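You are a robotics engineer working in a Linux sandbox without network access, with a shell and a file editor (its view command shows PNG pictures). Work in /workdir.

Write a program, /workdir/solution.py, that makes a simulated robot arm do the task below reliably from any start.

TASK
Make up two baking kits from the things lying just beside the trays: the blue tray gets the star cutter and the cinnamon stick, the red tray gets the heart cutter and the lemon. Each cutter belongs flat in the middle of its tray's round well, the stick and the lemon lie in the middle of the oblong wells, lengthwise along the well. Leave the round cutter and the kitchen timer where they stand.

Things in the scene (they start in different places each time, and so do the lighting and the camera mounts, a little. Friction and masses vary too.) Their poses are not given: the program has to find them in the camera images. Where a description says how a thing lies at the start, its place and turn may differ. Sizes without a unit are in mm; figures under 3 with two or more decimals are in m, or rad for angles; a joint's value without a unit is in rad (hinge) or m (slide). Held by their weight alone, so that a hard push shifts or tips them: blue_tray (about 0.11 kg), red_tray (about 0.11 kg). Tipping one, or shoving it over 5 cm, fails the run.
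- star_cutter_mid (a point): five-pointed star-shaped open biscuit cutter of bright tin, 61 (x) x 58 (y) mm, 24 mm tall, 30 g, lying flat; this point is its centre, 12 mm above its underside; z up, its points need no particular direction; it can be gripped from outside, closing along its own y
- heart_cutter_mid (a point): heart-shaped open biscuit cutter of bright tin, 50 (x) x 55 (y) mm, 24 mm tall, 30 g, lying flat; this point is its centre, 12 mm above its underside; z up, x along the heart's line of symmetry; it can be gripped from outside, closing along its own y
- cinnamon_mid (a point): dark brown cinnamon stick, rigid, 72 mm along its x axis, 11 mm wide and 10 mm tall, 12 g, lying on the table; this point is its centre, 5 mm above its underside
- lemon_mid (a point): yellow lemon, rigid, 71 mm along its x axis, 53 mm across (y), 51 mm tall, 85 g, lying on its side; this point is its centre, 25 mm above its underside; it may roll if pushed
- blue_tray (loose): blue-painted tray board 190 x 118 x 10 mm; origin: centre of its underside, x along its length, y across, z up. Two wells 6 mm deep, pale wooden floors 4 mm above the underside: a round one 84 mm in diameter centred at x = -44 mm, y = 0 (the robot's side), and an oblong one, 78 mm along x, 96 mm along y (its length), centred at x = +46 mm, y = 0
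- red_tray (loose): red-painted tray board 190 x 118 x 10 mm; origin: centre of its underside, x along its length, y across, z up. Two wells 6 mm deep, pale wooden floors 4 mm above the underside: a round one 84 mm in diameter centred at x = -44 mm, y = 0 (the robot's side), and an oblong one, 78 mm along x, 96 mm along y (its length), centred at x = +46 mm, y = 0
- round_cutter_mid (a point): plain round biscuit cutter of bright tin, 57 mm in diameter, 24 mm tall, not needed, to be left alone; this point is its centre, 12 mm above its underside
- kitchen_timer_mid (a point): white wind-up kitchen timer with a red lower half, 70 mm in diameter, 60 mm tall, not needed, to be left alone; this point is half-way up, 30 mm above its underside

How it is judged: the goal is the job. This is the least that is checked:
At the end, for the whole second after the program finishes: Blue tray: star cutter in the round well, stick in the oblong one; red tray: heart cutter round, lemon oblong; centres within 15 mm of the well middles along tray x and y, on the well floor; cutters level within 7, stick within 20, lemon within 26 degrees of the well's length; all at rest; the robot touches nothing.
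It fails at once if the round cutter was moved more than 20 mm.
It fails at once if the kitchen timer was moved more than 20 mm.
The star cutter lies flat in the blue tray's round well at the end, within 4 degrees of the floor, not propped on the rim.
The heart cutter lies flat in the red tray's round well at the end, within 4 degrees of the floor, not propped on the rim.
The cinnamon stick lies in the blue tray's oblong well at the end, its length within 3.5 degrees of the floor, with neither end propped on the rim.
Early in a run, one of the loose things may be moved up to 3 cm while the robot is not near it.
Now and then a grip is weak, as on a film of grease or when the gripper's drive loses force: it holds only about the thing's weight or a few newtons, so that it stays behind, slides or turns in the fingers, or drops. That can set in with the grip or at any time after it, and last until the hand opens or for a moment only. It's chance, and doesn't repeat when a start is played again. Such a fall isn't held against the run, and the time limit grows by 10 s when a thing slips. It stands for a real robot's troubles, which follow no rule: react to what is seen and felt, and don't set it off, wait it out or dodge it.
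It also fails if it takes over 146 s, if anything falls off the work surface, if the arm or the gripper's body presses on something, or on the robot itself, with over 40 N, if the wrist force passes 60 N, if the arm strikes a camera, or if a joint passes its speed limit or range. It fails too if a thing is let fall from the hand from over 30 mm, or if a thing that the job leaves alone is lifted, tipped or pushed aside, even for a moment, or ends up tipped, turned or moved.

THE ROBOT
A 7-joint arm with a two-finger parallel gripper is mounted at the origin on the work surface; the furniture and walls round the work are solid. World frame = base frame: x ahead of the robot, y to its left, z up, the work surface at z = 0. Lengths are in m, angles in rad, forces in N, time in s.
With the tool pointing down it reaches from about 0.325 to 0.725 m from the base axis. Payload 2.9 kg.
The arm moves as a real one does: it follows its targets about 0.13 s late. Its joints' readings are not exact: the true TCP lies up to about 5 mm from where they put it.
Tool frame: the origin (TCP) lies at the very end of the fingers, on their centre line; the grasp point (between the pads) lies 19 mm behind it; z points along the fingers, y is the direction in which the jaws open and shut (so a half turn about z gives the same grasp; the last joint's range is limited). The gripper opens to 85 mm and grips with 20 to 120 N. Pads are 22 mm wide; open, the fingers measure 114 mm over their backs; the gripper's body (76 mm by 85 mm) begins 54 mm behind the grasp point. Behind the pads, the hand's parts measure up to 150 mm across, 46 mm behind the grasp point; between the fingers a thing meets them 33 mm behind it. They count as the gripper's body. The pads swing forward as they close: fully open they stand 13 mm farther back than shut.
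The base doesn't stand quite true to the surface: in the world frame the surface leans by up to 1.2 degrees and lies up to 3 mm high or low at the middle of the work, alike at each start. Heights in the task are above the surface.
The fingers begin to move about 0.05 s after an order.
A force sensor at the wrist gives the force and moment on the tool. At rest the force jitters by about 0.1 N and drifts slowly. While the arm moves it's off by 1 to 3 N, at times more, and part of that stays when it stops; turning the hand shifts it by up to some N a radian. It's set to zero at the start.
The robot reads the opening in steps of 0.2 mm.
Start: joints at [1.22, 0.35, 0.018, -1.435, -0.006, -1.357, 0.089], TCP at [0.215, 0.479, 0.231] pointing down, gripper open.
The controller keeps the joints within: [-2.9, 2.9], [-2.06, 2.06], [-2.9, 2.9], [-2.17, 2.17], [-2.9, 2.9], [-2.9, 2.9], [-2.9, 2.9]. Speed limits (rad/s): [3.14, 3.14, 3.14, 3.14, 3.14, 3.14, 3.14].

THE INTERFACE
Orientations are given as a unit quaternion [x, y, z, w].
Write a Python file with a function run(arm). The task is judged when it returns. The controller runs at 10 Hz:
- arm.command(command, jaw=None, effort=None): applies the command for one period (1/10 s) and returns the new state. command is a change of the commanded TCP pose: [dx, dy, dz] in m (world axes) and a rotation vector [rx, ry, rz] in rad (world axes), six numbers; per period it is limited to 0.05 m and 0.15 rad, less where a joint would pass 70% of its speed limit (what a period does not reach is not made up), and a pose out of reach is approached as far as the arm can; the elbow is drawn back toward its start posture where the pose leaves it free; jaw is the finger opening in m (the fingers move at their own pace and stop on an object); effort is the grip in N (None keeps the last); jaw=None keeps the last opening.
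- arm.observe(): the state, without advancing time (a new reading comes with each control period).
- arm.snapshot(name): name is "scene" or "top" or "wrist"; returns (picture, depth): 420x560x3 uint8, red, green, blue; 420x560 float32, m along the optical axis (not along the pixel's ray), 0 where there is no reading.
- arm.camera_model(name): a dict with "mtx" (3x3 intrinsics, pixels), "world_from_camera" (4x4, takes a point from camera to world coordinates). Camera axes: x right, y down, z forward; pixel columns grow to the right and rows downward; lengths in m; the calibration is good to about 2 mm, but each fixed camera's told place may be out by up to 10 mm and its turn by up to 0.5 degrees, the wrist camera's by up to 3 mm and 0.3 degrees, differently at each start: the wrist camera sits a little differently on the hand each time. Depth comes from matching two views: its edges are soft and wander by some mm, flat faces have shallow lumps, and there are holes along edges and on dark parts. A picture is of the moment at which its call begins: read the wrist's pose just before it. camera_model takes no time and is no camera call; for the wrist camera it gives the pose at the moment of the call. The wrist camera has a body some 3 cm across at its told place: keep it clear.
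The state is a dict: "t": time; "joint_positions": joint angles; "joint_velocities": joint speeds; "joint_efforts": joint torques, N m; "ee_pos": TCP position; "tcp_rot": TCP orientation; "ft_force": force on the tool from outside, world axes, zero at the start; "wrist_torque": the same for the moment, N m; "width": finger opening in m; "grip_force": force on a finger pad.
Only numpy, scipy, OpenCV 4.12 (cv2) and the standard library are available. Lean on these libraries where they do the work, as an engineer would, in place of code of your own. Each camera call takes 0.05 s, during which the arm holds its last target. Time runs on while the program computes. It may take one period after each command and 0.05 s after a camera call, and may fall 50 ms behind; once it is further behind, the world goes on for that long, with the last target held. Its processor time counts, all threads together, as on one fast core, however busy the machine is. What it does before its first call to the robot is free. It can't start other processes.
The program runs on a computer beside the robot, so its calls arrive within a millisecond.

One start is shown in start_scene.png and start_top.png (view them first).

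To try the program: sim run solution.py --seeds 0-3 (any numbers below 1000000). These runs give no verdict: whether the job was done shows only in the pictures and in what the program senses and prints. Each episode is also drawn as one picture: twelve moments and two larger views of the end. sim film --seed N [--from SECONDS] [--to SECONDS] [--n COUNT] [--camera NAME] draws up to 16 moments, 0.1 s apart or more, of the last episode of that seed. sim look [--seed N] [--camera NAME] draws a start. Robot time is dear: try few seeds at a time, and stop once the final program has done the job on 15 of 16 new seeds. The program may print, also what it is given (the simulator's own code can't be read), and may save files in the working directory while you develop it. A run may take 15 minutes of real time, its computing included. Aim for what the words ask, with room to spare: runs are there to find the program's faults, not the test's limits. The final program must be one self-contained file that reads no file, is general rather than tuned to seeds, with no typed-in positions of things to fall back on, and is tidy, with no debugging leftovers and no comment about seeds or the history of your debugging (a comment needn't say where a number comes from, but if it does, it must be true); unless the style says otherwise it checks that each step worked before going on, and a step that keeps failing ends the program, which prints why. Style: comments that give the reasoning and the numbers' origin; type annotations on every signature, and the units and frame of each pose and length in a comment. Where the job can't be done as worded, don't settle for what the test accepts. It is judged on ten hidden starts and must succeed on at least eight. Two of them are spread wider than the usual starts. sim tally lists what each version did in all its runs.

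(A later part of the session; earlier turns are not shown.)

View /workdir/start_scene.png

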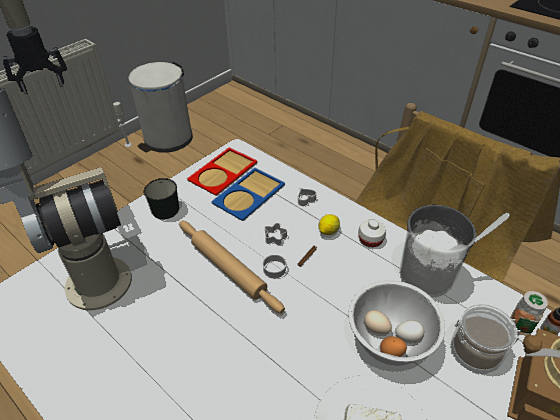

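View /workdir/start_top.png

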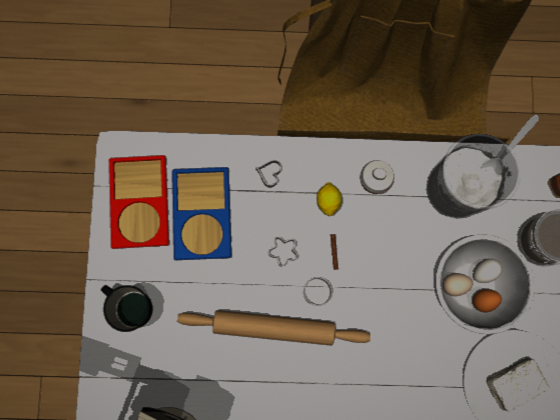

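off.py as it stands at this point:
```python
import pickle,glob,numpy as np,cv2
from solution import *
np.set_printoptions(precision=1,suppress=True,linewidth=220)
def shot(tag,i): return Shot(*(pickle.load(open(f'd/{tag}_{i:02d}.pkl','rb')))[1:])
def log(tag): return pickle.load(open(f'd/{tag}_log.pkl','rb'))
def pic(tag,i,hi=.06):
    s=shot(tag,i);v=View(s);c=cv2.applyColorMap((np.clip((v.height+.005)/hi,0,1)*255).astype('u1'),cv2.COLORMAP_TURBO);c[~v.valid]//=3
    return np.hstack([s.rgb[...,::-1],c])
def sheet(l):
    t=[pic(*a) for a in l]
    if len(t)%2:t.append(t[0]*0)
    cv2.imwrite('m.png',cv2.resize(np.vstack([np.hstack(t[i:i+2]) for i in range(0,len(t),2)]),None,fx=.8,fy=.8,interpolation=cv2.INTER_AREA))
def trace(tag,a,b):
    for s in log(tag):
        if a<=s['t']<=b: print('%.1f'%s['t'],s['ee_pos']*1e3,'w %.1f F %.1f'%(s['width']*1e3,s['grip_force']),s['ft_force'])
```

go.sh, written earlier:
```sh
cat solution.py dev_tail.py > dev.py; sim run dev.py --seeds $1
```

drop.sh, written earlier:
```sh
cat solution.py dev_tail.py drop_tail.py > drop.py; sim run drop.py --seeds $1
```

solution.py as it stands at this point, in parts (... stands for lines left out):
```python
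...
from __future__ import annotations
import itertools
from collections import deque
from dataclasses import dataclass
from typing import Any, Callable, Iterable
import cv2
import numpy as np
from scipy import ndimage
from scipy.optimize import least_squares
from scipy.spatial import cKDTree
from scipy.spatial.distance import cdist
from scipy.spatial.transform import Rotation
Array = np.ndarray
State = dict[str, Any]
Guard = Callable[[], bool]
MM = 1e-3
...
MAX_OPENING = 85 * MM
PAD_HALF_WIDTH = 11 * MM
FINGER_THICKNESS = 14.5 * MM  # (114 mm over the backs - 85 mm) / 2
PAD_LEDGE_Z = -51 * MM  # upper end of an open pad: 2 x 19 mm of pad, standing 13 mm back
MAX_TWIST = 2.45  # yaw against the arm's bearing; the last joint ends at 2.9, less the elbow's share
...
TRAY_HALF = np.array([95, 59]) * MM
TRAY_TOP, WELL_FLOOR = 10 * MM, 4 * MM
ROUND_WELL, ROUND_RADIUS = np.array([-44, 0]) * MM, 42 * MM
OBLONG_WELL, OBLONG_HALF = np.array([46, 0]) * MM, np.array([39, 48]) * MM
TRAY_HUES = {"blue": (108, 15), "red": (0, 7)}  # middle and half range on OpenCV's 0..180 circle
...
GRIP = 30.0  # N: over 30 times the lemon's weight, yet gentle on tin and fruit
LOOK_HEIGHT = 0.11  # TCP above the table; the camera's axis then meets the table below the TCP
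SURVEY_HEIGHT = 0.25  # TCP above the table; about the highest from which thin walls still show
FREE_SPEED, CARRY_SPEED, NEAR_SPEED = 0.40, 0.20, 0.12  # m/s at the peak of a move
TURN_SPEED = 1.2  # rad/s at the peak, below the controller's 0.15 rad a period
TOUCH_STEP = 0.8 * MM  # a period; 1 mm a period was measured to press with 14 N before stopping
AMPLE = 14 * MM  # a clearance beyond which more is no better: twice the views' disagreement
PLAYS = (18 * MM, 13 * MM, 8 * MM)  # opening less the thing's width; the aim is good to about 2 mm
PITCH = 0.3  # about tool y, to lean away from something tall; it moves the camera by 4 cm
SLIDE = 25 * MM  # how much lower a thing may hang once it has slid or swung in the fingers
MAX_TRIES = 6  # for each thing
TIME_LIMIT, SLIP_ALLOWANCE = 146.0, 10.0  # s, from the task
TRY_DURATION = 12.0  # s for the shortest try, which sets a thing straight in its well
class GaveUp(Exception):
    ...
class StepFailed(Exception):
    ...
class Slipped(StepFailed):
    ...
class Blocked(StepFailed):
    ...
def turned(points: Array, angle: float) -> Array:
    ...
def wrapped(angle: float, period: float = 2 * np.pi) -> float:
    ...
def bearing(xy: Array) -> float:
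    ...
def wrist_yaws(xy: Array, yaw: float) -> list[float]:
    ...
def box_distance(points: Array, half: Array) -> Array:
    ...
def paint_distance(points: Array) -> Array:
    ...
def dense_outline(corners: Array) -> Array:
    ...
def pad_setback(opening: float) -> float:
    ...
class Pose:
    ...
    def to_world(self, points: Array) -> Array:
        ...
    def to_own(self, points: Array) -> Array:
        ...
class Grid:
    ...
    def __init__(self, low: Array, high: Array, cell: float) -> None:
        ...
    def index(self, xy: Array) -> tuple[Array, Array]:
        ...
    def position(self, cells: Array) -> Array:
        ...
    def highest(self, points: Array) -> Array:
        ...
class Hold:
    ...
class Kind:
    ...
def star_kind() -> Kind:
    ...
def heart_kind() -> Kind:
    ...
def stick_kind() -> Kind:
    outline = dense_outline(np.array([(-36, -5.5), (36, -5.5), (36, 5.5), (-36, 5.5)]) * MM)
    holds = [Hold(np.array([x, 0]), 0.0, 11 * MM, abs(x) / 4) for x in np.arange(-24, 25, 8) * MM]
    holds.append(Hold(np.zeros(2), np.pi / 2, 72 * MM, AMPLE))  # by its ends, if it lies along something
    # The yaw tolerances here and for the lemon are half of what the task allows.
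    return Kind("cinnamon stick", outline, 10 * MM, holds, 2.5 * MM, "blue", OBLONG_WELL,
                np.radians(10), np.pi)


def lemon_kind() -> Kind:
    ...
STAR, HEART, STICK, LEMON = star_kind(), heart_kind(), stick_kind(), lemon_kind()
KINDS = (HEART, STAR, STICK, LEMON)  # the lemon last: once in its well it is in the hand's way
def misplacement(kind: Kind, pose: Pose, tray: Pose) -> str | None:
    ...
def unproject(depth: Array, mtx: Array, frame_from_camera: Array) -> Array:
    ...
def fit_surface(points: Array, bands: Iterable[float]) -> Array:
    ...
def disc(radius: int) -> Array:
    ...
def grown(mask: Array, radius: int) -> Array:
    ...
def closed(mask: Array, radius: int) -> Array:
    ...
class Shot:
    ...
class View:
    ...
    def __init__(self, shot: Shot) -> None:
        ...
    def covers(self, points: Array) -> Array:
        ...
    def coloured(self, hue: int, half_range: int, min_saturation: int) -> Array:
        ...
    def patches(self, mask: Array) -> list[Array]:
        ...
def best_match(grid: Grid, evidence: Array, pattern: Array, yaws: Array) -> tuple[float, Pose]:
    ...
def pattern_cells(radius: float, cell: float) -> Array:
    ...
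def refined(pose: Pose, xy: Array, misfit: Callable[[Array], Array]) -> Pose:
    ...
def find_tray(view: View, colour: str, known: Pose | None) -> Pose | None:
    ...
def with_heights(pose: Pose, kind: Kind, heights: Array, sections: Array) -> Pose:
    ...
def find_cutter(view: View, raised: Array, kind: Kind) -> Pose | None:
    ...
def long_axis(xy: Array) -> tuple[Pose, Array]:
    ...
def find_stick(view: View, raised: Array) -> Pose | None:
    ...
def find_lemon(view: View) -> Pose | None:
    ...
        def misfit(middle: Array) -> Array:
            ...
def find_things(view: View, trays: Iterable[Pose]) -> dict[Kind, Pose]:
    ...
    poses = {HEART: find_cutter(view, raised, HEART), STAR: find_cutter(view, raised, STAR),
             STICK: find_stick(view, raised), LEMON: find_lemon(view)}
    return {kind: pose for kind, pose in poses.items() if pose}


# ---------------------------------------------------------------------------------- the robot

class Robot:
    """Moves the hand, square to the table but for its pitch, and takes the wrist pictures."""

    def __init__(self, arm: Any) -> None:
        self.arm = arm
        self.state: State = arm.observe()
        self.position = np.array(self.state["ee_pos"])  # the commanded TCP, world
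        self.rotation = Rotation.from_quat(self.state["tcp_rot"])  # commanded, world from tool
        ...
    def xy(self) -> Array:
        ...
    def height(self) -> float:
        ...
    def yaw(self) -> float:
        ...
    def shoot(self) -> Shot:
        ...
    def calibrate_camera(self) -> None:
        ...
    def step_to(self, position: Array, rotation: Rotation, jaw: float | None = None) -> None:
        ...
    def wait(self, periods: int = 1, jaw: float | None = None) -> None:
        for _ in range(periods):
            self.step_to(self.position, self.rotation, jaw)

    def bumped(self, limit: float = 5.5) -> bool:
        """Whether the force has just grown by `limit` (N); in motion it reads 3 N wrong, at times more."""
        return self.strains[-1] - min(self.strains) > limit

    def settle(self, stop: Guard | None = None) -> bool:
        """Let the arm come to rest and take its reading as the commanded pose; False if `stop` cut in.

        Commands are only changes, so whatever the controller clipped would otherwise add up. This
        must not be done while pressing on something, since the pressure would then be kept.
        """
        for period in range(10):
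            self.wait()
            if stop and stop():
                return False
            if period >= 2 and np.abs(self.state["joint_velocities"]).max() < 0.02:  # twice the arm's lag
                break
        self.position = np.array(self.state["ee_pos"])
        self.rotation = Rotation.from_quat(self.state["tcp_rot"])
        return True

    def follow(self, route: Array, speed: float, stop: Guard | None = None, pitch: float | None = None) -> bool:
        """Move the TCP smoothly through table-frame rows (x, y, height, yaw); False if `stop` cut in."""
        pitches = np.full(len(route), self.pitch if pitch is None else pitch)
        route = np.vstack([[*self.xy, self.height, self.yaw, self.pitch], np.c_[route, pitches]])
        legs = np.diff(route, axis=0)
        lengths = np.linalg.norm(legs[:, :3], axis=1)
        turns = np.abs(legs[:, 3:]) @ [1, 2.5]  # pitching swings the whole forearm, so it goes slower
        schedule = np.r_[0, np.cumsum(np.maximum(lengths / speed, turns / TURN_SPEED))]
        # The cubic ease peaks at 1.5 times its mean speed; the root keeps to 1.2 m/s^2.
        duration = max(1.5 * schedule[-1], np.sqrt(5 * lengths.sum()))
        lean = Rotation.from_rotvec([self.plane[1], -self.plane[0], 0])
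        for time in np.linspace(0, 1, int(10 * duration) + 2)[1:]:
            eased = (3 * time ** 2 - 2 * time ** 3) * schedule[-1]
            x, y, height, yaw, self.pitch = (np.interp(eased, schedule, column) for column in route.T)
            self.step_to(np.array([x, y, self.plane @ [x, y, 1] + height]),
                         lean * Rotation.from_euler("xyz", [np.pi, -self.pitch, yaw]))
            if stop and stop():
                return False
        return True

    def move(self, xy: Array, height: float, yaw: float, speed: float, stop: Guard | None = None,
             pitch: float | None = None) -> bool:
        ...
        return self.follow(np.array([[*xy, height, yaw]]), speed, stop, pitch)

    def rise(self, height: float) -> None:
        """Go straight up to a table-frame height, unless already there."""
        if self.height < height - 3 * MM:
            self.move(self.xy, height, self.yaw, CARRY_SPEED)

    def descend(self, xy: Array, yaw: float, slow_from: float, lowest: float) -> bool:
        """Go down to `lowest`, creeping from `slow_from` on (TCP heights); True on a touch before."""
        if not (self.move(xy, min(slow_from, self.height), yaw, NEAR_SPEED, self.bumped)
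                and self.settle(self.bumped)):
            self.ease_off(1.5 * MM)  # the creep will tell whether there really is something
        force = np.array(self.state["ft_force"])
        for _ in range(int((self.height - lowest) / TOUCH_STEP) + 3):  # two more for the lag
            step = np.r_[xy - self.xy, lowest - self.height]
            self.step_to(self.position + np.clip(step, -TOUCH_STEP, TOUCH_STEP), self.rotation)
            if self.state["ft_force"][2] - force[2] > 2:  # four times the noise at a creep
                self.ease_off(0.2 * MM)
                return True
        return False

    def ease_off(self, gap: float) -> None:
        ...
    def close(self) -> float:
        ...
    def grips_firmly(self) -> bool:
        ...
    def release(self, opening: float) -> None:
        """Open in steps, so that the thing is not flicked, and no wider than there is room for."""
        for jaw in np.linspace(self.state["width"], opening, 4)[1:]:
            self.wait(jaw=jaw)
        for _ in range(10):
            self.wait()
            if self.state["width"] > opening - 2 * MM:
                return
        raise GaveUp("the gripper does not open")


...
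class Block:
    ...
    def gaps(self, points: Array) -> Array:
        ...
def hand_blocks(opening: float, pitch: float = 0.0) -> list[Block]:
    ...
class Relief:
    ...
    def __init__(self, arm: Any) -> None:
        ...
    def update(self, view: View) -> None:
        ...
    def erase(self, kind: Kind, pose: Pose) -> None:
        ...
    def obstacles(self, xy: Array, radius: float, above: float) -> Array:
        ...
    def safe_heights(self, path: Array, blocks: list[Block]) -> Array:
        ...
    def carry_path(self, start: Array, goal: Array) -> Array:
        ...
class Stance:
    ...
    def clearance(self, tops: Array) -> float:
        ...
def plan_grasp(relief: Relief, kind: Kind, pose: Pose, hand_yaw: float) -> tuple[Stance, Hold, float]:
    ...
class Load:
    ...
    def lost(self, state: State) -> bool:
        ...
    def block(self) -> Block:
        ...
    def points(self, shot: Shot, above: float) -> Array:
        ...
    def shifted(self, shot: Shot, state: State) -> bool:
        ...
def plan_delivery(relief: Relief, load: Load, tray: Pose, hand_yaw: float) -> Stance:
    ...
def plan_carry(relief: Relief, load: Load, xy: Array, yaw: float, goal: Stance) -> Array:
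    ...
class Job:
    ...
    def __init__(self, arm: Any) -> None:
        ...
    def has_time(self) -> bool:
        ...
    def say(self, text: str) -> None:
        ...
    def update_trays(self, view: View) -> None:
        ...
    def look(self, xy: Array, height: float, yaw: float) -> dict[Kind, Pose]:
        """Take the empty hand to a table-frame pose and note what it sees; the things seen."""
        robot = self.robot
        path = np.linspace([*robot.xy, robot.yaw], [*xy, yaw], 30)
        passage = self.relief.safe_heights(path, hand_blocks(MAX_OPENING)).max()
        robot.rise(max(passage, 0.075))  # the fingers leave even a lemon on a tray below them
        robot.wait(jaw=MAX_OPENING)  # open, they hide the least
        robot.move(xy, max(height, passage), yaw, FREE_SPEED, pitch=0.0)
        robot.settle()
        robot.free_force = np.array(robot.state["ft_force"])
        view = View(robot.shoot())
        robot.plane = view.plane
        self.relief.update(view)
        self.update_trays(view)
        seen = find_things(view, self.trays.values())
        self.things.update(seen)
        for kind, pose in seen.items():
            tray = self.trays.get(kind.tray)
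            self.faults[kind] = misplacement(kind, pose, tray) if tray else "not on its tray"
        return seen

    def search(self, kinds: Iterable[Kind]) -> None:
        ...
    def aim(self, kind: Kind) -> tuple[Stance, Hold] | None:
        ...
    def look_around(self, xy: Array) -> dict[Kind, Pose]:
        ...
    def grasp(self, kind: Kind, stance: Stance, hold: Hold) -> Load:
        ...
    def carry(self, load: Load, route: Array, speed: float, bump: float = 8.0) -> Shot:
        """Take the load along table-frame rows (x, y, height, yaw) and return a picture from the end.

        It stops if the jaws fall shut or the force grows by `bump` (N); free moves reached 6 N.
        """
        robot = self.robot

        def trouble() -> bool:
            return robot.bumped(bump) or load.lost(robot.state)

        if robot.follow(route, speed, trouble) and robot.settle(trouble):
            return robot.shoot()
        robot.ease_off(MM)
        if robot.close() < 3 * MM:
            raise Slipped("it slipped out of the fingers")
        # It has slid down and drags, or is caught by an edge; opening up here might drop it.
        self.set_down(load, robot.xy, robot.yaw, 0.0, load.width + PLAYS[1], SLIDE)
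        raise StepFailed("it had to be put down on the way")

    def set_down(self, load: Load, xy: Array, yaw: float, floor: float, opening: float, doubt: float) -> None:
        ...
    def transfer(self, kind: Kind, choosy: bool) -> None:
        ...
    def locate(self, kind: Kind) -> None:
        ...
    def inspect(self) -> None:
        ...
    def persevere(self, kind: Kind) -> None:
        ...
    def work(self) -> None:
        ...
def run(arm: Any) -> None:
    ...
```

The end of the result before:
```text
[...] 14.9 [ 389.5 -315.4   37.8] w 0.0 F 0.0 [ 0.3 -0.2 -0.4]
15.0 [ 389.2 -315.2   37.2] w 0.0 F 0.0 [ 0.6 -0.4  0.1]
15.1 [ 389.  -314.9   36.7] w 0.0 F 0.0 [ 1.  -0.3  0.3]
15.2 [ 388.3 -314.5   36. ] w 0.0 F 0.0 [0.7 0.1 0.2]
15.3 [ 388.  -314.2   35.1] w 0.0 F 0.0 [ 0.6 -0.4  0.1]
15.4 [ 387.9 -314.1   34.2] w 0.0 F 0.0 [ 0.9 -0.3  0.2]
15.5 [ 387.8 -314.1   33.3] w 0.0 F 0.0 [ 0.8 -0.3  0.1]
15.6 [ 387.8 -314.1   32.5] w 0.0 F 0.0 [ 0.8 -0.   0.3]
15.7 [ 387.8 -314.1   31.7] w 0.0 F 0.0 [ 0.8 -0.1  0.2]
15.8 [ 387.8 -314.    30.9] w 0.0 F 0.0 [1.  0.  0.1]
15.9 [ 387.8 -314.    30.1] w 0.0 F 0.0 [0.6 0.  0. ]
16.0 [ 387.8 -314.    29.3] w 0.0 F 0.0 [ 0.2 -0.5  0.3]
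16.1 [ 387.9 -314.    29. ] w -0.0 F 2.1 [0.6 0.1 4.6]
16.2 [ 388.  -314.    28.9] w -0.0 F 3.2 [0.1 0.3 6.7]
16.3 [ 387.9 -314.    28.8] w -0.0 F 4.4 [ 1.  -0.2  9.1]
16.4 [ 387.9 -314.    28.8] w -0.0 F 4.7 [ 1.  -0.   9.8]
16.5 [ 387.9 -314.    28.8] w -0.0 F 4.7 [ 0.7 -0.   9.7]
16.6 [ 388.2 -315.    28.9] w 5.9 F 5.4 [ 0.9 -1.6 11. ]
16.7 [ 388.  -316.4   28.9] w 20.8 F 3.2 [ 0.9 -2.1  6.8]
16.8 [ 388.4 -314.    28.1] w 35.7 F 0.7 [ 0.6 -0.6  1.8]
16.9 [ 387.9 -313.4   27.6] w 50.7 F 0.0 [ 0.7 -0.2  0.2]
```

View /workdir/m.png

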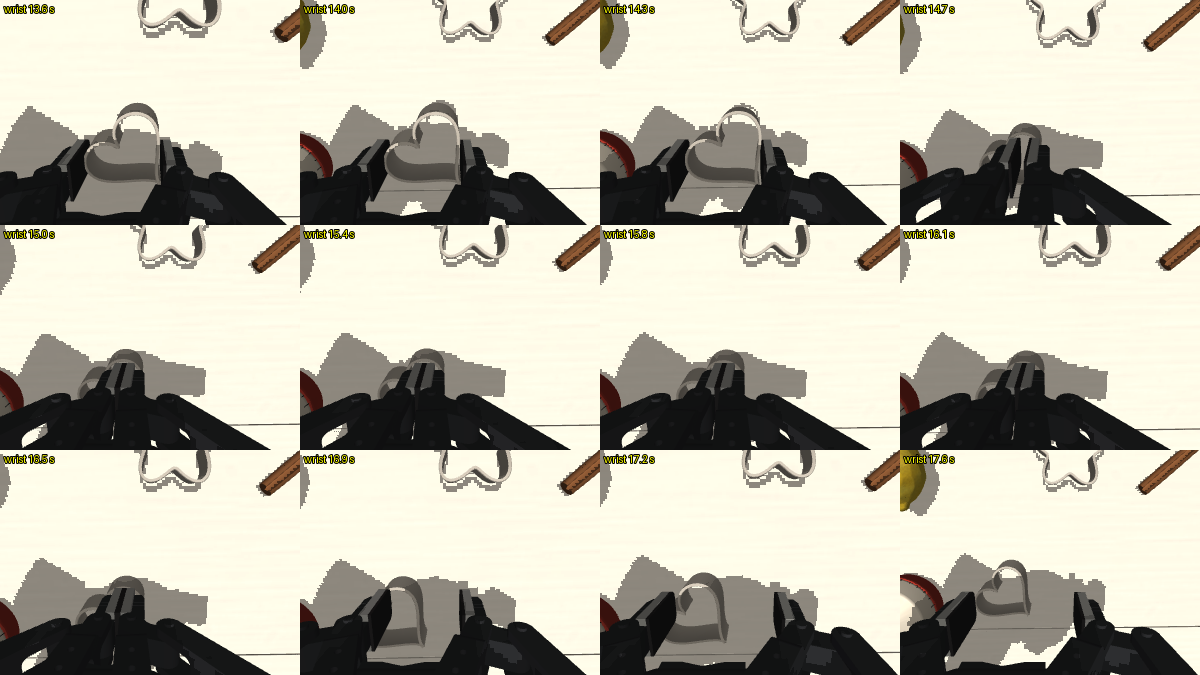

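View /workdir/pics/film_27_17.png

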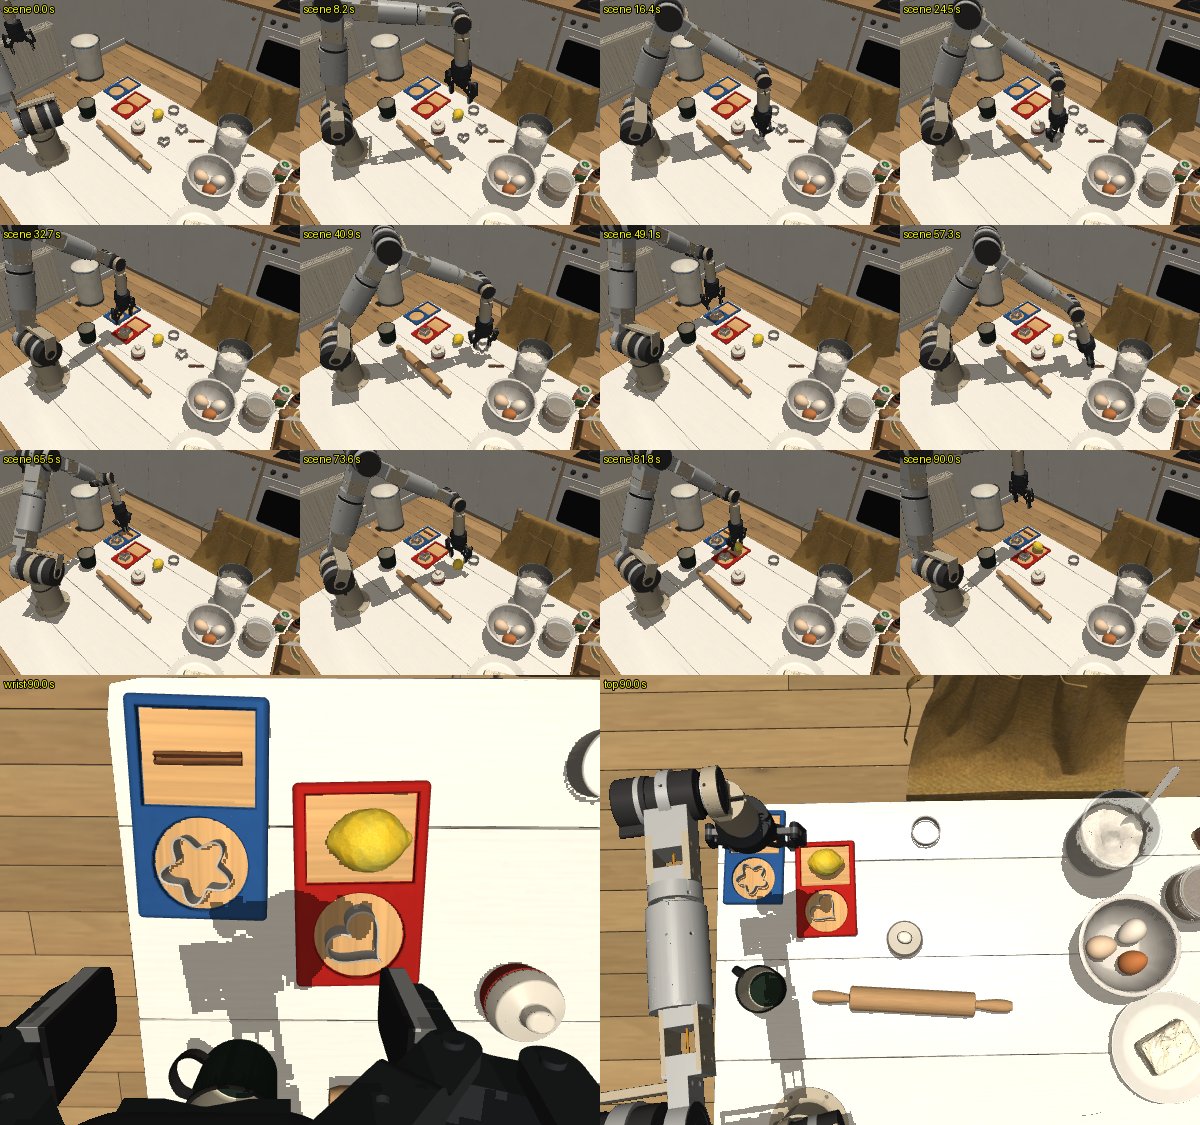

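```bash
cd /workdir; cat > a5.py <<'E'
from off import *
import sys
for tag in sys.argv[1:]:
    L=log(tag);P=np.array([s['ee_pos'] for s in L])*1e3;F=np.array([s['grip_force'] for s in L])
    for i in range(1,len(L)):
        up=F[i]>15>F[i-1];dn=F[i]<15<F[i-1]
        if up or dn:
            j=i
            while j>0 and P[j,2]<P[i,2]+(60 if up else 18):j-=1
            k=i
            while k<len(L)-1 and P[k,2]<P[i,2]+(19 if up else 60):k+=1
            d=np.linalg.norm(P[:,:2]-P[i-1,:2],axis=1)
            print(tag,'grip' if up else 'rel ','%.0f'%L[i]['t'],'down',d[j:i].max().round(1),'up',d[i:k+1].max().round(1), d[j:i][:10] if up else d[i+4:k+1])
E
python3 a5.py 954159 215308 651385
```

```text
954159 grip 13 down 0.9 up 5.4 [0.8 0.8 0.9 0.9 0.6 0.4 0.4 0.4 0.5 0.5]
954159 rel  14 down 5.2 up 6.1 [4.9 3.6 2.4 1.8 1.5 1.1 0.4 0.4 0.5 0.5 0.5 0.5 0.6 0.6 0.6 0.6 0.6 0.6 0.6 0.6 0.5 1.8 0.7 1.2 1.3 1.5 4.9 6.1 3.7 2.3 1.5 1.3 1.6 1.8 1.5 1.1 0.8 0.9 1.3 1.5 1.6 1.5 1.4 1.1 1.4 2.1]
954159 grip 25 down 1.2 up 4.0 [0.5 0.8 0.6 0.5 0.5 0.5 0.6 0.6 0.8 1.2]
954159 rel  31 down 5.0 up 5.3 [1.5 4.6 5.3 3.7 3.5 3.2 2.4 2.2]
954159 grip 39 down 1.0 up 3.4 [0.1 0.2 0.3 0.4 0.4 0.5 0.5 0.4 0.3 0.3]
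954159 rel  48 down 3.9 up 5.4 [1.1 5.  5.4 3.1 2.3 2.  1.5]
954159 grip 57 down 2.8 up 2.9 [2.2 1.2 0.3 1.  1.9 2.8 2.6 0.8 0.6 0.9]
954159 rel  66 down 1.7 up 4.6 [0.3 3.1 4.6 2.6 1.2 0.7 0.5]
954159 grip 76 down 3.5 up 1.0 [1.3 1.4 1.5 1.6 1.7 1.7 1.7 1.8 1.7 1.7]
954159 rel  83 down 4.4 up 2.0 [0.3 2.  1.7 0.7 0.3 0.1 0.1 0.5]
215308 grip 16 down 1.3 up 1.0 [1.3 1.1 1.  0.9 0.9 0.8 0.8 0.8 0.9 0.7]
215308 rel  25 down 2.4 up 5.1 [0.8 4.5 5.1 2.7 2.  1.6 1.1]
215308 grip 33 down 0.4 up 4.9 [0.  0.1 0.2 0.3 0.3 0.3 0.4 0.3 0.1 0.2]
215308 rel  41 down 3.9 up 5.5 [1.3 5.5 5.4 4.1 3.8 3.5 2.6]
215308 grip 51 down 1.5 up 3.0 [0.1 0.2 0.3 0.4 0.5 0.5 0.5 0.5 0.5 0.4]
215308 rel  51 down 1.4 up 2.9 [0.2 0.2 1.1 1.9 2.9 1.2 0.4 0.2]
215308 grip 56 down 1.2 up 3.5 [0.8 0.9 1.  1.1 1.1 1.2 1.  0.6 0.6 0.5]
215308 rel  64 down 1.7 up 4.8 [0.7 2.7 4.8 3.3 2.9 2.4 1.7]
215308 grip 71 down 1.2 up 3.7 [0.4 0.8 0.6 0.4 0.4 0.4 0.5 0.5 0.8 1.2]
215308 rel  80 down 3.5 up 4.6 [1.4 4.3 4.6 2.7 1.6 1.  0.9 1.3]
651385 grip 16 down 1.4 up 5.8 [1.4 1.1 0.8 0.7 0.6 0.5 0.4 0.5 0.5 0.3]
651385 rel  23 down 2.6 up 5.2 [1.  4.1 5.2 3.3 2.9 2.4 1.7]
651385 grip 32 down 1.2 up 3.3 [0.8 0.9 0.9 1.  0.9 0.9 0.9 1.  1.  1.1]
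651385 rel  43 down 5.2 up 5.3 [1.8 4.6 5.3 3.6 3.3 3.  2.6]
651385 grip 53 down 1.3 up 2.5 [1.1 0.3 0.2 0.4 0.4 0.3 0.3 0.3 0.3 0.2]
651385 rel  59 down 2.0 up 4.1 [0.9 1.1 4.1 3.3 2.7 2.  1.2]
651385 grip 66 down 0.7 up 1.6 [0.7 0.6 0.6 0.6 0.5 0.5 0.5 0.5 0.6 0.5]
651385 rel  74 down 1.8 up 4.8 [0.3 3.9 4.8 2.5 1.4 0.6 0.5]
```

```bash
cd /workdir; cat ed.py - > p6.py <<'E'
span('''    def descend(self''','''        force = np.array''','''    def creep_up(self) -> None:
        """Rise 3 mm slowly: a brisk reversal was measured to swing the TCP 5 mm sideways."""
        for _ in range(4):
            self.step_to(self.position + [0, 0, TOUCH_STEP], self.rotation)

    def descend(self, xy: Array, yaw: float, slow_from: float, lowest: float, stop: Guard = never) -> bool:
        """Go down to `lowest`, creeping from `slow_from` on (table-frame TCP heights).

        True if a touch or `stop` ended it before.
        """
        def trouble() -> bool:
            return self.bumped() or stop()

        if not (self.move(xy, min(slow_from, self.height), yaw, NEAR_SPEED, trouble) and self.settle(trouble)):
            self.ease_off(1.5 * MM)  # the creep will tell whether there really is something
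''')
rep('''force[2] > 2:  #''','''force[2] > 2 or stop():  #''')
s=s.replace('stop: Guard | None = None','stop: Guard = never').replace('if stop and stop():','if stop():')
rep('''class Robot:
''','''def never() -> bool:
    """The guard of a move that nothing cuts short."""
    return False


class Robot:
''')
rep('''            if self.state["width"] > opening - 2 * MM:
''','''            if self.state["width"] > opening - 2 * MM:
                self.creep_up()
''')
rep('''and no wider than there is room for."""''','''no wider than there is room for, and start up."""')
span('''        robot.ease_off(MM)
''','''        raise StepFailed("it had to''','''        robot.ease_off(MM)
        # Unless it is gone, it has slid down and drags, or hangs by an edge: it must not be let fall.
        self.set_down(load, robot.xy, robot.yaw, 0.0, load.width + PLAYS[1], SLIDE)
''')
span('''        touch = floor + load.hang
''','''    def transfer''','''        robot, touch = self.robot, floor + load.hang
        while True:
            # Shut on nothing, the fingers would land on the fallen thing and drag it as they open.
            width = robot.close() if load.lost(robot.state) else robot.state["width"]
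            if width < 3 * MM:
                raise Slipped("it slipped out of the fingers")

            def closing() -> bool:
                return robot.state["width"] < width - 4 * MM

            # A weak grip lets the thing slide up instead of pressing; 3 mm past, it is down either way.
            robot.descend(xy, yaw, touch + doubt, touch - 3 * MM, closing)
            if not closing():
                break
        robot.release(min(opening, MAX_OPENING))

''')
rep('''        shot = self.carry(load, route[:1]''','''        robot.creep_up()
        shot = self.carry(load, route[:1]''')
open('solution.py','w').write(s)
E
python3 p6.py; bash drop.sh 19 > o19;  grep -vE "shifted False|touch False" o19; grep -q Traceback o19 || bash go.sh 20-23 > o20;  grep -vE "shifted False|touch False|look#[1-9] " o20; python3 a5.py $(grep tag o20 | awk '{print $2}' | head -2) | cut -c1-90
```

```text
seed 19: ran (113.82 s, 5.92 s of it while the program computed)
  peaks (forces smoothed over 0.04 s; joint_speed as a share of its limit): {'wrist_N': 11.08, 'joint_speed': 0.45}
  printed:
    tag 972729
    cam [-0.1 -2.2  0.3]
      3.4  look#1 [420   4 249]
      5.6  look#2 [527 -75 254] heart(555 -178 b0) cinna(587 -297 b0)
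      8.2  look#3 [ 339 -301  254] star (360 -443 b0) lemon(387 -362 b0)
      9.9  look#4 [ 560 -180  113] heart(555 -177 b0)
     13.1  grasp heart cutter w 48.0/48 F 31 hang 5.9 clear 20 open 66 n 5808 yaw 0.44 q7 -0.65 [ 559.8 -182.4] pitch 0
     15.3  >>> DROP heart cutter 0.0853510781023576 [501.4 -13.7  39.2]
    [ 16.7 s] heart cutter: it slipped out of the fingers
     18.3  look#7 [445  49 114] heart(467 19 b10)
     19.7  look#8 [473  15 114] heart(467 19 b10)
     22.5  grasp heart cutter w 47.9/48 F 31 hang 5.9 clear 1000 open 66 n 5634 yaw 0.72 q7 -0.62 [472.8  15.5] pitch 0
     26.5  descend touch True h-lowest 3.3 xyerr [ 0.6 -0.5]
     28.6  look#13 [439  57 114] heart IN[ 0.4 -1.3] a0 b3.8 s0.9
    [ 28.4 s] heart cutter: in place
     31.9  look#14 [ 364 -443  112] star (360 -442 b0)
     35.2  grasp star cutter w 55.7/59 F 31 hang 3.8 clear 25 open 77 n 6828 yaw 1.35 q7 -2.15 [ 362.6 -442.7] pitch 0
     43.9  descend touch True h-lowest 3.1 xyerr [-1.5  0. ]
     46.0  look#19 [377 -71 114] star  IN[-1.2 -0.7] a0 b3.8 s0.6
    [ 45.8 s] star cutter: in place
     48.9  look#20 [ 586 -297  113] cinna(586 -298 b1)
     52.4  grasp cinnamon stick w 9.4/11 F 30 hang 2.4 clear 81 open 29 n 661 yaw 0.06 q7 -0.44 [ 586.2 -297.6] pitch 0
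     54.6  >>> DROP cinnamon stick 0.09296939808322982 [ 549.8 -124.2   30.8]
    [ 55.9 s] cinnamon stick: it slipped out of the fingers
     58.1  look#23 [496 -74 114] star  IN[-0.8 -0.8] a0 b3.6 s1.3 cinna(532 -93 b2)
     59.3  look#24 [535 -86 112] cinna(532 -93 b2)
     62.2  look#25 [532 -93 253] star  IN[-0.8 -0.8] a0 b2.2 s2.1 cinna(533 -94 b2)
    [ 62.0 s] cinnamon stick: there is no room for the fingers round it
     64.7  look#26 [ 387 -361  113] lemon(387 -362 b1)
     68.3  grasp lemon w 48.0/53 F 44 hang 7.0 clear 50 open 71 n 21658 yaw -0.65 q7 -0.04 [ 386.9 -361.7] pitch 0
     72.2  >>> DROP lemon 0.09359752079632977 [551.9 -27.8  35.9]
    [ 73.6 s] lemon: it slipped out of the fingers
     75.2  look#29 [532  38 112] heart IN[ 0.8 -2.5] a0 b3.8 s1.1 lemon(547 -9 b5)
     77.0  look#30 [548  -8 113] heart IN[ 0.6 -2.6] a0 b3.5 s1.1 lemon(547 -9 b5)
     80.0  grasp lemon w 48.8/53 F 30 hang 7.0 clear 52 open 71 n 22358 yaw -1.67 q7 1.74 [547.4  -9.2] pitch 0
     84.2  descend touch True h-lowest 7.5 xyerr [-0.7  0.6]
     86.2  look#35 [521  70 112] heart IN[ 0.5 -2.3] a0 b3.9 s1.5 lemon IN[-6.1  4.3] a4 b4.7 s0.0
    [ 86.1 s] lemon: in place
     89.4  look#36 [448  -4 255] heart IN[ 0.8 -2. ] a0 b2.3 s1.7 star  IN[-1.4 -1. ] a0 b2.1 s2.3 cinna(533 -94 b2) lemon IN[-6.3  4.3] a5 b4.7 s0.0
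     92.4  look#37 [543 -72 114] cinna(532 -93 b2)
     95.3  look#38 [532 -93 254] star  IN[-0.8 -0.7] a0 b2.3 s2.2 cinna(533 -94 b2) lemon IN[-6.2  4.1] a6 b4.9 s0.0
    [ 95.2 s] cinnamon stick: there is no room for the fingers round it
     98.2  look#39 [542 -72 112] cinna(532 -94 b2)
    101.0  look#40 [533 -93 254] star  IN[-0.9 -0.7] a0 b2.3 s2.1 cinna(533 -94 b2) lemon IN[-6.3  3.9] a5 b4.7 s0.0
    [100.8 s] cinnamon stick: there is no room for the fingers round it
    103.8  look#41 [542 -72 112] cinna(532 -93 b2)
    106.7  look#42 [533 -93 254] star  IN[-0.6 -0.9] a0 b2.3 s1.9 cinna(533 -94 b2) lemon IN[-6.3  4.2] a6 b4.6 s0.0
    [106.5 s] cinnamon stick: there is no room for the fingers round it
    109.5  look#43 [542 -72 112] cinna(532 -93 b2)
    112.4  look#44 [533 -93 254] star  IN[-0.8 -0.9] a0 b2.2 s2.1 cinna(533 -94 b2) lemon IN[-6.3  4. ] a5 b4.8 s0.0
    [112.2 s] cinnamon stick: there is no room for the fingers round it
    [112.2 s] stopped: 6 tries have failed
    [112.2 s] not done: the cinnamon stick is 69 mm from the middle of its well
seed 19 drawn, picture: /workdir/pics/film_30_19.png
1 run
seed 20: ran (72.38 s, 2.48 s of it while the program computed)
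  peaks (forces smoothed over 0.04 s; joint_speed as a share of its limit): {'wrist_N': 14.44, 'joint_speed': 0.49}
  printed:
    tag 981789
    cam [ 0.7 -0.5 -0.9]
     14.8  grasp heart cutter w 53.9/55 F 32 hang 4.6 clear 21 open 73 n 5474 yaw -1.27 q7 0.46 [ 365.7 -435.8] pitch 0
     23.8  descend touch True h-lowest 4.7 xyerr [-0.7 -0.2]
    [ 25.7 s] heart cutter: in place
     28.4  look#10 [ 535 -242  113] star (536 -240 b0)
     31.5  grasp star cutter w 55.4/59 F 32 hang 3.8 clear 36 open 77 n 7168 yaw -0.67 q7 0.33 [ 533.8 -242.7] pitch 0
     38.0  descend touch True h-lowest 3.1 xyerr [ 0.1 -0.1]
     40.1  look#15 [443 -71 113] star  IN[-0.1 -0.5] a0 b3.8 s0.5
    [ 39.9 s] star cutter: in place
     42.0  look#16 [ 367 -218  115] cinna(376 -231 b1) lemon(359 -297 b1)
     45.1  grasp cinnamon stick w 9.4/11 F 31 hang 2.4 clear 15 open 29 n 1196 yaw -1.05 q7 0.57 [ 368.3 -217.3] pitch 0
     51.5  descend touch True h-lowest 3.9 xyerr [-0.3 -0. ]
     53.5  look#21 [534 -56 112] star  IN[ 0.6 -0.7] a0 b3.9 s0.4 cinna IN[-0.4 -0.7] a-0 b4.7 s0.6
    [ 53.4 s] cinnamon stick: in place
     55.4  look#22 [ 358 -299  116] lemon(358 -297 b1)
     58.4  grasp lemon w 50.2/53 F 31 hang 7.0 clear 54 open 71 n 23972 yaw -0.96 q7 0.33 [ 358.  -297.1] pitch 0
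     65.7  descend touch True h-lowest 3.6 xyerr [-0.1  0. ]
     67.8  look#27 [481  75 114] heart IN[-0.7  0.4] a0 b3.9 s1.0 lemon IN[-0.2 -1.7] a0 b4.7 s0.0
    [ 67.6 s] lemon: in place
     71.0  look#28 [463   0 254] heart IN[0.1 0.1] a0 b2.2 s2.5 star  IN[0.4 0.1] a0 b2.2 s2.4 cinna IN[-0.1 -1.1] a-1 b4.1 s1.1 lemon IN[ 0.  -1.8] a-2 b4.8 s0.0
    [ 70.8 s] both kits are made up
seed 21: ran (98.29 s, 3.44 s of it while the program computed)
  peaks (forces smoothed over 0.04 s; joint_speed as a share of its limit): {'wrist_N': 11.53, 'joint_speed': 0.51}
  printed:
    tag 400127
    cam [ 1.5 -0.6 -0.6]
     15.8  grasp heart cutter w 47.7/48 F 31 hang 5.9 clear 51 open 66 n 4992 yaw -0.63 q7 0.14 [ 474.1 -306.8] pitch 0
     23.2  descend touch True h-lowest 3.3 xyerr [-1.1  0. ]
     25.2  look#10 [381 -43 114] heart IN[-1.5 -0.3] a0 b3.7 s0.9
    [ 25.1 s] heart cutter: in place
     27.5  look#11 [ 525 -164  113] star (522 -166 b0)
     30.7  grasp star cutter w 55.7/59 F 31 hang 3.8 clear 29 open 77 n 6595 yaw -0.77 q7 0.54 [ 524.4 -164.1] pitch 0
     38.2  descend touch True h-lowest 3.7 xyerr [0.3 0.1]
     40.3  look#16 [479 102 114] star  IN[0.2 0.6] a0 b4.0 s0.5
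    [ 40.1 s] star cutter: in place
     43.3  look#17 [ 383 -363  116] cinna(383 -363 b0)
     47.1  grasp cinnamon stick w 9.4/11 F 30 hang 2.4 clear 7 open 19 n 807 yaw -0.94 q7 0.25 [ 382.8 -362.9] pitch 0
     54.6  descend touch True h-lowest 5.3 xyerr [-0.2 -0.8]
     56.7  look#22 [567  90 112] star  IN[0.3 0.4] a0 b3.8 s0.6 cinna IN[-0.1 -0.3] a0 b4.8 s0.5
    [ 56.5 s] cinnamon stick: in place
     59.8  look#23 [ 601 -319  113] lemon(600 -320 b1)
     62.8  grasp lemon w 48.0/53 F 35 hang 7.0 clear 1000 open 71 n 22039 yaw -0.21 q7 -0.14 [ 599.8 -320.4] pitch 0
     70.3  descend touch True h-lowest 3.0 xyerr [-0.3 -0. ]
     72.4  look#28 [478 -46 113] heart IN[-1.4 -0.6] a0 b3.6 s1.1 lemon IN[-6.7  3.1] a-17 b4.6 s0.0
    [ 72.2 s] lemon: once put down it is 17 degrees askew in its well
     73.1  look#29 [478 -46 114] heart IN[-1.5 -0.7] a0 b3.5 s1.3 lemon IN[-6.6  3.1] a-17 b4.6 s0.0
     74.2  look#30 [473 -44 115] heart IN[-1.5 -0.4] a0 b4.0 s0.9 lemon IN[-6.6  3.2] a-17 b4.6 s0.0
     77.1  grasp lemon w 48.5/53 F 31 hang 7.0 clear 13 open 61 n 22305 yaw -1.95 q7 1.91 [472.7 -43.5] pitch 0
     80.9  descend touch True h-lowest 3.8 xyerr [-0.8  0. ]
     83.0  look#35 [477 -46 113] heart IN[-1.2 -0.4] a0 b3.7 s1.0 lemon IN[-4.8  2. ] a-15 b4.6 s0.0
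    [ 82.8 s] lemon: once put down it is 15 degrees askew in its well
     83.7  look#36 [477 -46 114] heart IN[-1.4 -0.6] a0 b3.7 s1.2 lemon IN[-4.9  2. ] a-14 b4.7 s0.0
     84.7  look#37 [475 -45 115] heart IN[-1.6 -0.5] a0 b4.0 s1.1 lemon IN[-4.9  2.1] a-14 b4.6 s0.0
     87.6  grasp lemon w 50.4/53 F 30 hang 7.0 clear 9 open 71 n 23102 yaw -1.89 q7 1.85 [474.2 -44.7] pitch 0
     91.4  descend touch True h-lowest 3.8 xyerr [-0.8 -0. ]
     93.5  look#42 [477 -46 113] heart IN[-1.3 -0.6] a0 b3.7 s1.0 lemon IN[-0.7  0.4] a0 b4.6 s0.0
    [ 93.3 s] lemon: in place
     96.9  look#43 [477  26 254] heart IN[-1.4  0.8] a0 b2.5 s1.7 star  IN[-0.3  0.6] a0 b2.6 s2.5 cinna IN[ 0.2 -0.4] a-0 b4.3 s0.3 lemon IN[-0.7  1.2] a1 b4.7 s0.0
    [ 96.7 s] both kits are made up
seed 22: ran (72.32 s, 2.42 s of it while the program computed)
  peaks (forces smoothed over 0.04 s; joint_speed as a share of its limit): {'wrist_N': 11.26, 'joint_speed': 0.56}
  printed:
    tag 881135
    cam [-0.6 -0.3  1.2]
     13.8  grasp heart cutter w 47.9/48 F 32 hang 5.9 clear 14 open 66 n 4668 yaw -0.80 q7 0.30 [ 462.4 -290.6] pitch 0
     20.7  descend touch True h-lowest 3.2 xyerr [ 0.3 -1.3]
    [ 22.6 s] heart cutter: in place
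     24.9  look#10 [ 558 -229  114] star (556 -232 b0)
     28.1  grasp star cutter w 55.6/59 F 32 hang 3.8 clear 19 open 77 n 6865 yaw -0.86 q7 0.57 [ 558.3 -229.9] pitch 0
     35.8  descend touch True h-lowest 3.2 xyerr [ 0.1 -0.3]
     37.9  look#15 [443 -36 114] star  IN[ 1.  -0.9] a0 b4.0 s0.6
    [ 37.7 s] star cutter: in place
     39.7  look#16 [ 380 -234  116] cinna(382 -232 b1)
     42.9  grasp cinnamon stick w 9.5/11 F 31 hang 2.4 clear 53 open 29 n 1041 yaw -1.62 q7 1.14 [ 381.9 -232.2] pitch 0
     48.4  descend touch True h-lowest 3.7 xyerr [-0.3  0.3]
     50.5  look#21 [530 -30 112] star  IN[ 1.5 -1. ] a0 b3.9 s0.6 cinna IN[-0.5 -0.1] a0 b4.7 s0.6
    [ 50.3 s] cinnamon stick: in place
     54.3  look#22 [ 562 -141  113] lemon(561 -142 b1)
     58.1  grasp lemon w 50.1/53 F 31 hang 10.0 clear 28 open 71 n 21991 yaw 0.50 q7 -0.63 [ 561.1 -142.2] pitch 0
     65.5  descend touch True h-lowest 4.7 xyerr [2.4 0.6]
     67.6  look#27 [530  99 114] heart IN[-0.7  0.4] a0 b3.7 s0.9 lemon IN[1.2 0.1] a-1 b4.7 s0.0
    [ 67.4 s] lemon: in place
     70.9  look#28 [484  31 254] heart IN[-1.4  0.3] a0 b2.7 s2.3 star  IN[ 1.5 -0.7] a0 b2.4 s2.2 cinna IN[-0.2 -0.1] a-0 b4.4 s0.8 lemon IN[ 1.1 -0.8] a-1 b4.9 s0.0
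    [ 70.8 s] both kits are made up
seed 23: ran (82.86 s, 3.26 s of it while the program computed)
  peaks (forces smoothed over 0.04 s; joint_speed as a share of its limit): {'wrist_N': 9.12, 'joint_speed': 0.51}
  printed:
    tag 008846
    cam [ 0.2 -0.4 -2.4]
    [ 15.3 s] heart cutter: the grip is 54 mm and 13 N, not about 55 mm and 30 N
     20.6  grasp heart cutter w 54.1/55 F 32 hang 4.6 clear 18 open 73 n 5707 yaw -0.16 q7 -0.12 [ 531.4 -212. ] pitch 0
     25.4  shifted True F 36 w 53.6 z 37
    [ 25.4 s] heart cutter: it slid in the fingers on the way
     29.1  descend touch True h-lowest 10.3 xyerr [ 0.1 -0.2]
     31.2  look#13 [393 -82 114] heart IN[ 0.2 -1.3] a0 b3.8 s0.8
    [ 31.0 s] heart cutter: in place
     34.0  look#14 [ 529 -420  116] star (531 -421 b0)
     37.4  grasp star cutter w 55.9/59 F 31 hang 3.8 clear 20 open 77 n 7426 yaw 1.18 q7 -1.73 [ 528.4 -419.4] pitch 0
     46.1  descend touch True h-lowest 2.8 xyerr [-0.6 -0.3]
     48.2  look#19 [389  99 115] star  IN[-1.3 -1.4] a0 b4.1 s0.3
    [ 48.0 s] star cutter: in place
     51.0  look#20 [ 377 -203  115] cinna(383 -227 b0)
     54.6  grasp cinnamon stick w 9.2/11 F 31 hang 2.4 clear 10 open 24 n 475 yaw 1.74 q7 -2.20 [ 378.6 -203.2] pitch 0
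     61.4  descend touch True h-lowest 4.1 xyerr [ 0.1 -0.8]
     63.5  look#25 [484 113 113] cinna IN[-0.2 -0.9] a-1 b4.6 s0.5
    [ 63.3 s] cinnamon stick: in place
     66.2  look#26 [ 449 -238  115] lemon(449 -238 b0)
     69.9  grasp lemon w 50.1/53 F 31 hang 7.0 clear 46 open 71 n 22696 yaw 0.66 q7 -1.09 [ 449.1 -237.9] pitch 0
     76.2  descend touch True h-lowest 5.7 xyerr [-0.3 -0. ]
     78.3  look#31 [488 -81 114] heart IN[ 0.8 -0.9] a0 b3.7 s0.9 lemon IN[-0.3 -0.4] a1 b4.5 s0.0
    [ 78.1 s] lemon: in place
     81.5  look#32 [441   7 255] heart IN[ 0.8 -1.3] a0 b2.7 s1.4 star  IN[-0.9 -1.5] a0 b2.5 s2.1 cinna IN[ 0.2 -0.3] a0 b4.0 s0.6 lemon IN[ 0.1 -0.6] a1 b4.8 s0.0
    [ 81.3 s] both kits are made up
seed 20 drawn, picture: /workdir/pics/film_34_20.png
seed 21 drawn, picture: /workdir/pics/film_34_21.png
seed 22 drawn, picture: /workdir/pics/film_34_22.png
seed 23 drawn, picture: /workdir/pics/film_34_23.png
4 run
981789 grip 14 down 2.3 up 4.3 [1.2 1.3 1.4 1.4 1.5 1.5 1.5 1.5 1.3 1.5]
981789 rel  24 down 3.5 up 5.4 [1.5 5.4 5.2 4.1 3.7 3.4 2.5]
981789 grip 31 down 1.0 up 3.2 [0.6 0.7 0.8 0.8 0.8 0.9 0.9 0.8 0.7 0.7]
981789 rel  38 down 0.5 up 5.0 [0.5 2.  5.  3.7 3.3 2.9 2. ]
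981789 grip 45 down 1.4 up 4.5 [0.9 0.7 0.8 1.  1.2 1.3 1.3 1.4 1.3 1.2]
981789 rel  52 down 1.7 up 4.8 [0.9 2.6 4.8 2.9 2.4 1.9 1.3]
981789 grip 58 down 1.6 up 2.8 [1.5 1.5 1.5 1.4 1.4 1.4 1.3 1.2 1.3 1.4]
981789 rel  66 down 1.4 up 4.4 [0.3 1.3 4.4 4.1 3.5 2.8 1.8]
400127 grip 15 down 0.8 up 5.4 [0.8 0.7 0.6 0.6 0.5 0.5 0.5 0.5 0.7 0.7]
400127 rel  23 down 4.2 up 5.1 [1.7 5.1 5.1 4.  3.7 3.4 2.7]
400127 grip 30 down 1.0 up 4.3 [0.8 0.7 0.8 0.8 0.9 0.9 1.  0.9 0.8 0.7]
400127 rel  38 down 2.6 up 1.2 [0.6 0.  0.2 0.6 1.  1.2 0.9]
400127 grip 47 down 1.5 up 3.4 [0.3 0.5 0.6 0.6 0.7 0.7 0.7 0.7 0.7 0.6]
400127 rel  55 down 2.1 up 5.7 [1.  4.6 5.7 2.9 1.7 1.  0.6]
400127 grip 62 down 2.4 up 1.7 [1.4 1.6 2.  2.2 2.3 2.3 2.3 2.4 2.4 2.3]
400127 rel  70 down 1.7 up 4.4 [0.9 2.  4.4 2.5 2.  1.7 1.2]
400127 grip 77 down 1.2 up 4.6 [0.8 0.9 1.  1.  1.  1.1 1.1 1.1 1.1 1.1]
400127 rel  81 down 3.7 up 5.2 [1.5 2.5 5.2 3.2 2.7 2.3 1.9]
400127 grip 87 down 0.6 up 2.5 [0.5 0.5 0.5 0.5 0.5 0.5 0.5 0.5 0.5 0.6]
400127 rel  92 down 4.0 up 5.7 [0.9 3.4 5.7 4.1 3.4 3.  2.3]
  File "/workdir/p6.py", line 42
    ''','''        raise StepFailed("it had to''','''        robot.ease_off(MM)
                                    ^
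SyntaxError: unterminated string literal (detected at line 42)
```

```bash
cd /workdir; sed -i "s/and start up.\"\"\"')/and start up.\"\"\"''')/" p6.py; python3 p6.py && python3 -c "
from off import *
sheet([('972729',24,.03),('972729',25,.03),('400127',24),('400127',17)])
trace('400127',62.1,63.2)"
```

View /workdir/m.png

```text
62.2 [ 598.9 -320.1    9.5] w 71.0 F 0.0 [ 0.4 -0.5  0.3]
62.3 [ 598.7 -319.9    9.3] w 65.1 F 0.0 [ 0.2 -0.6  0.1]
62.4 [ 599.1 -320.     9.8] w 50.7 F 26.3 [ 0.6  1.1 12. ]
62.5 [ 599.4 -320.    10.2] w 50.2 F 31.4 [ 0.1 -0.6  0.9]
62.6 [ 599.4 -320.    10.2] w 50.2 F 31.4 [ 0.1 -0.9  1. ]
62.7 [ 599.6 -320.     9.9] w 48.0 F 34.8 [ 0.4 -0.3 -1. ]
62.8 [ 599.6 -320.1    9.9] w 48.0 F 34.8 [ 0.4 -0.2 -1. ]
62.9 [ 599.7 -320.3   10.1] w 48.0 F 34.8 [ 0.2 -0.6 -0.9]
63.0 [ 600.3 -320.4   10.8] w 48.0 F 34.8 [ 0.5 -1.  -1. ]
63.1 [ 599.2 -319.9   14.8] w 48.0 F 34.8 [-0.3 -0.4 -1.8]
```

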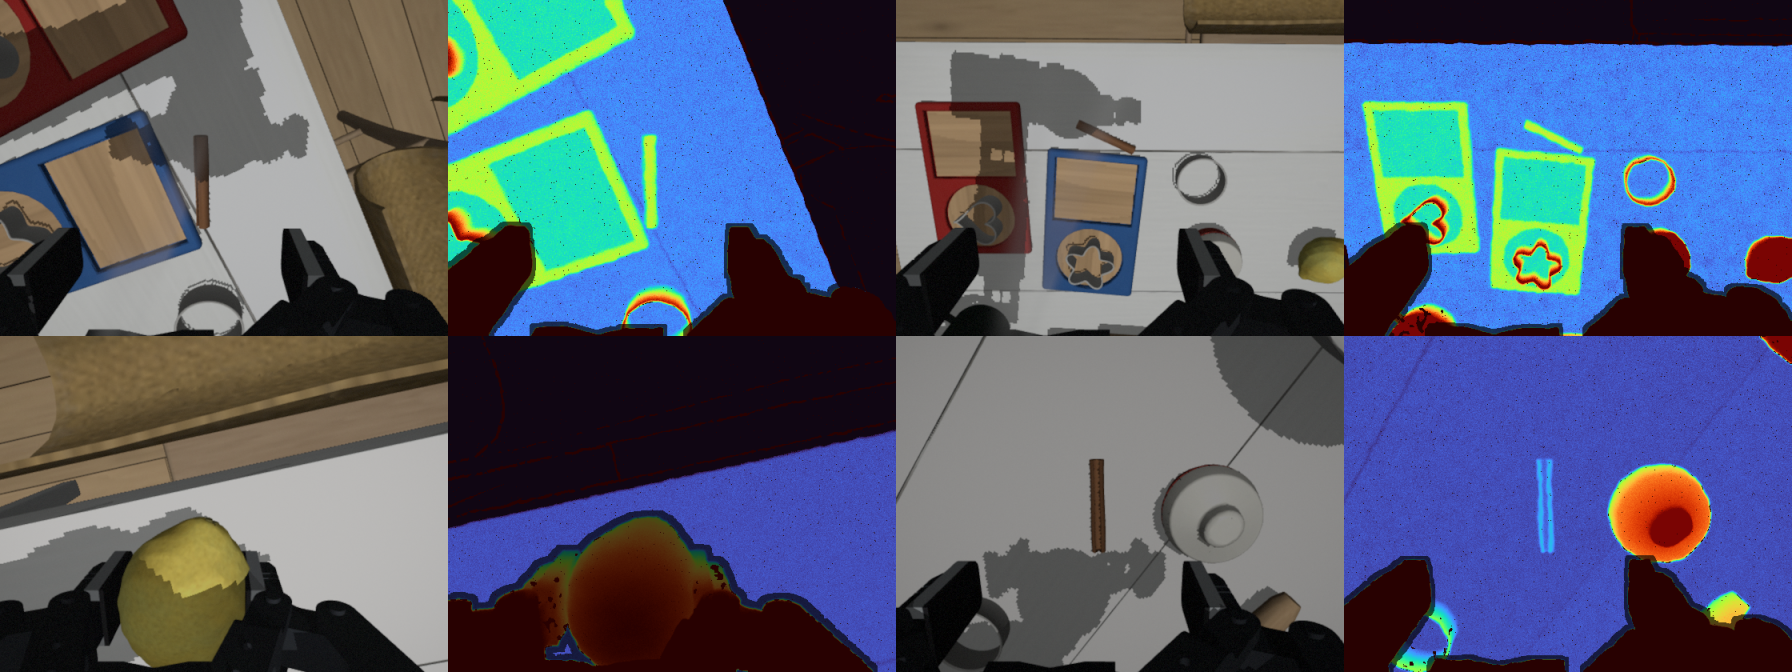

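```bash
cd /workdir; cat ed.py - > p7.py <<'E'
rep('np.arange(-24, 25, 8)','np.arange(-33, 34, 11)')
rep('''    holds.append(Hold(np.zeros(2), np.pi / 2, 72 * MM, AMPLE))  # by its ends, if it lies along something
''','''    # If it lies along something, take it by its ends, with the pads standing out on the free side.
    holds += [Hold(np.array([0, y * MM]), np.pi / 2, 72 * MM, AMPLE + abs(y) * MM / 4) for y in (-9, 0, 9)]
''')
open('solution.py','w').write(s)
E
python3 p7.py; cat > a6.py <<'E'
from off import *
import time
r=Relief.__new__(Relief);r.grid=Grid(np.array([0.0,-.85]),np.array([.85,.85]),.003);r.cells=r.grid.position(np.dstack(np.indices(r.grid.shape)));r.heights=np.zeros(r.grid.shape,'f4')
trays={}
for i in(25,37):
    v=View(shot('972729',i));r.update(v)
    for c in TRAY_HUES:
        if t:=find_tray(v,c,trays.get(c)):trays[c]=t
p=find_things(v,trays.values())[STICK];t=time.time();print(p,plan_grasp(r,STICK,p,0),time.time()-t)
tops=r.obstacles(p.xy,.18,p.base+.004)
for h in STICK.holds: print(h.at*1e3,[round(Stance(p.to_world(h.at),p.yaw+h.yaw,.0045,h.width+pl,0).clearance(tops)*1e3,1) for pl in PLAYS])
E
python3 a6.py
```

```text
Pose(xy=array([ 0.5, -0.1]), yaw=1.1256823375239464, base=0.002053968276207645, slant=0.0006320459768176072) (Stance(xy=array([ 0.5, -0.1]), yaw=1.1256823375239464, tips=np.float64(0.0045539682762076455), opening=0.019, pitch=0), Hold(at=array([0., 0.]), yaw=0.0, width=0.011, drawback=np.float64(0.00825)), np.float64(0.004179635603228737)) 0.17239928245544434
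[-33.   0.] [np.float64(-10.1), np.float64(-9.7), np.float64(-9.1)]
[-22.   0.] [np.float64(-10.7), np.float64(-10.0), np.float64(-9.3)]
[-11.   0.] [np.float64(-10.4), np.float64(-10.4), np.float64(-8.2)]
[0. 0.] [np.float64(-8.0), np.float64(-6.8), np.float64(-4.8)]
[11.  0.] [np.float64(-6.8), np.float64(-5.6), np.float64(-3.1)]
[22.  0.] [np.float64(-3.1), np.float64(-1.7), np.float64(-0.4)]
[33.  0.] [np.float64(-0.2), np.float64(2.1), np.float64(4.2)]
[ 0. -9.] [np.float64(1.1), np.float64(1.1), np.float64(1.1)]
[0. 0.] [np.float64(-7.9), np.float64(-7.9), np.float64(-7.9)]
[0. 9.] [np.float64(-10.5), np.float64(-10.3), np.float64(-10.3)]
```

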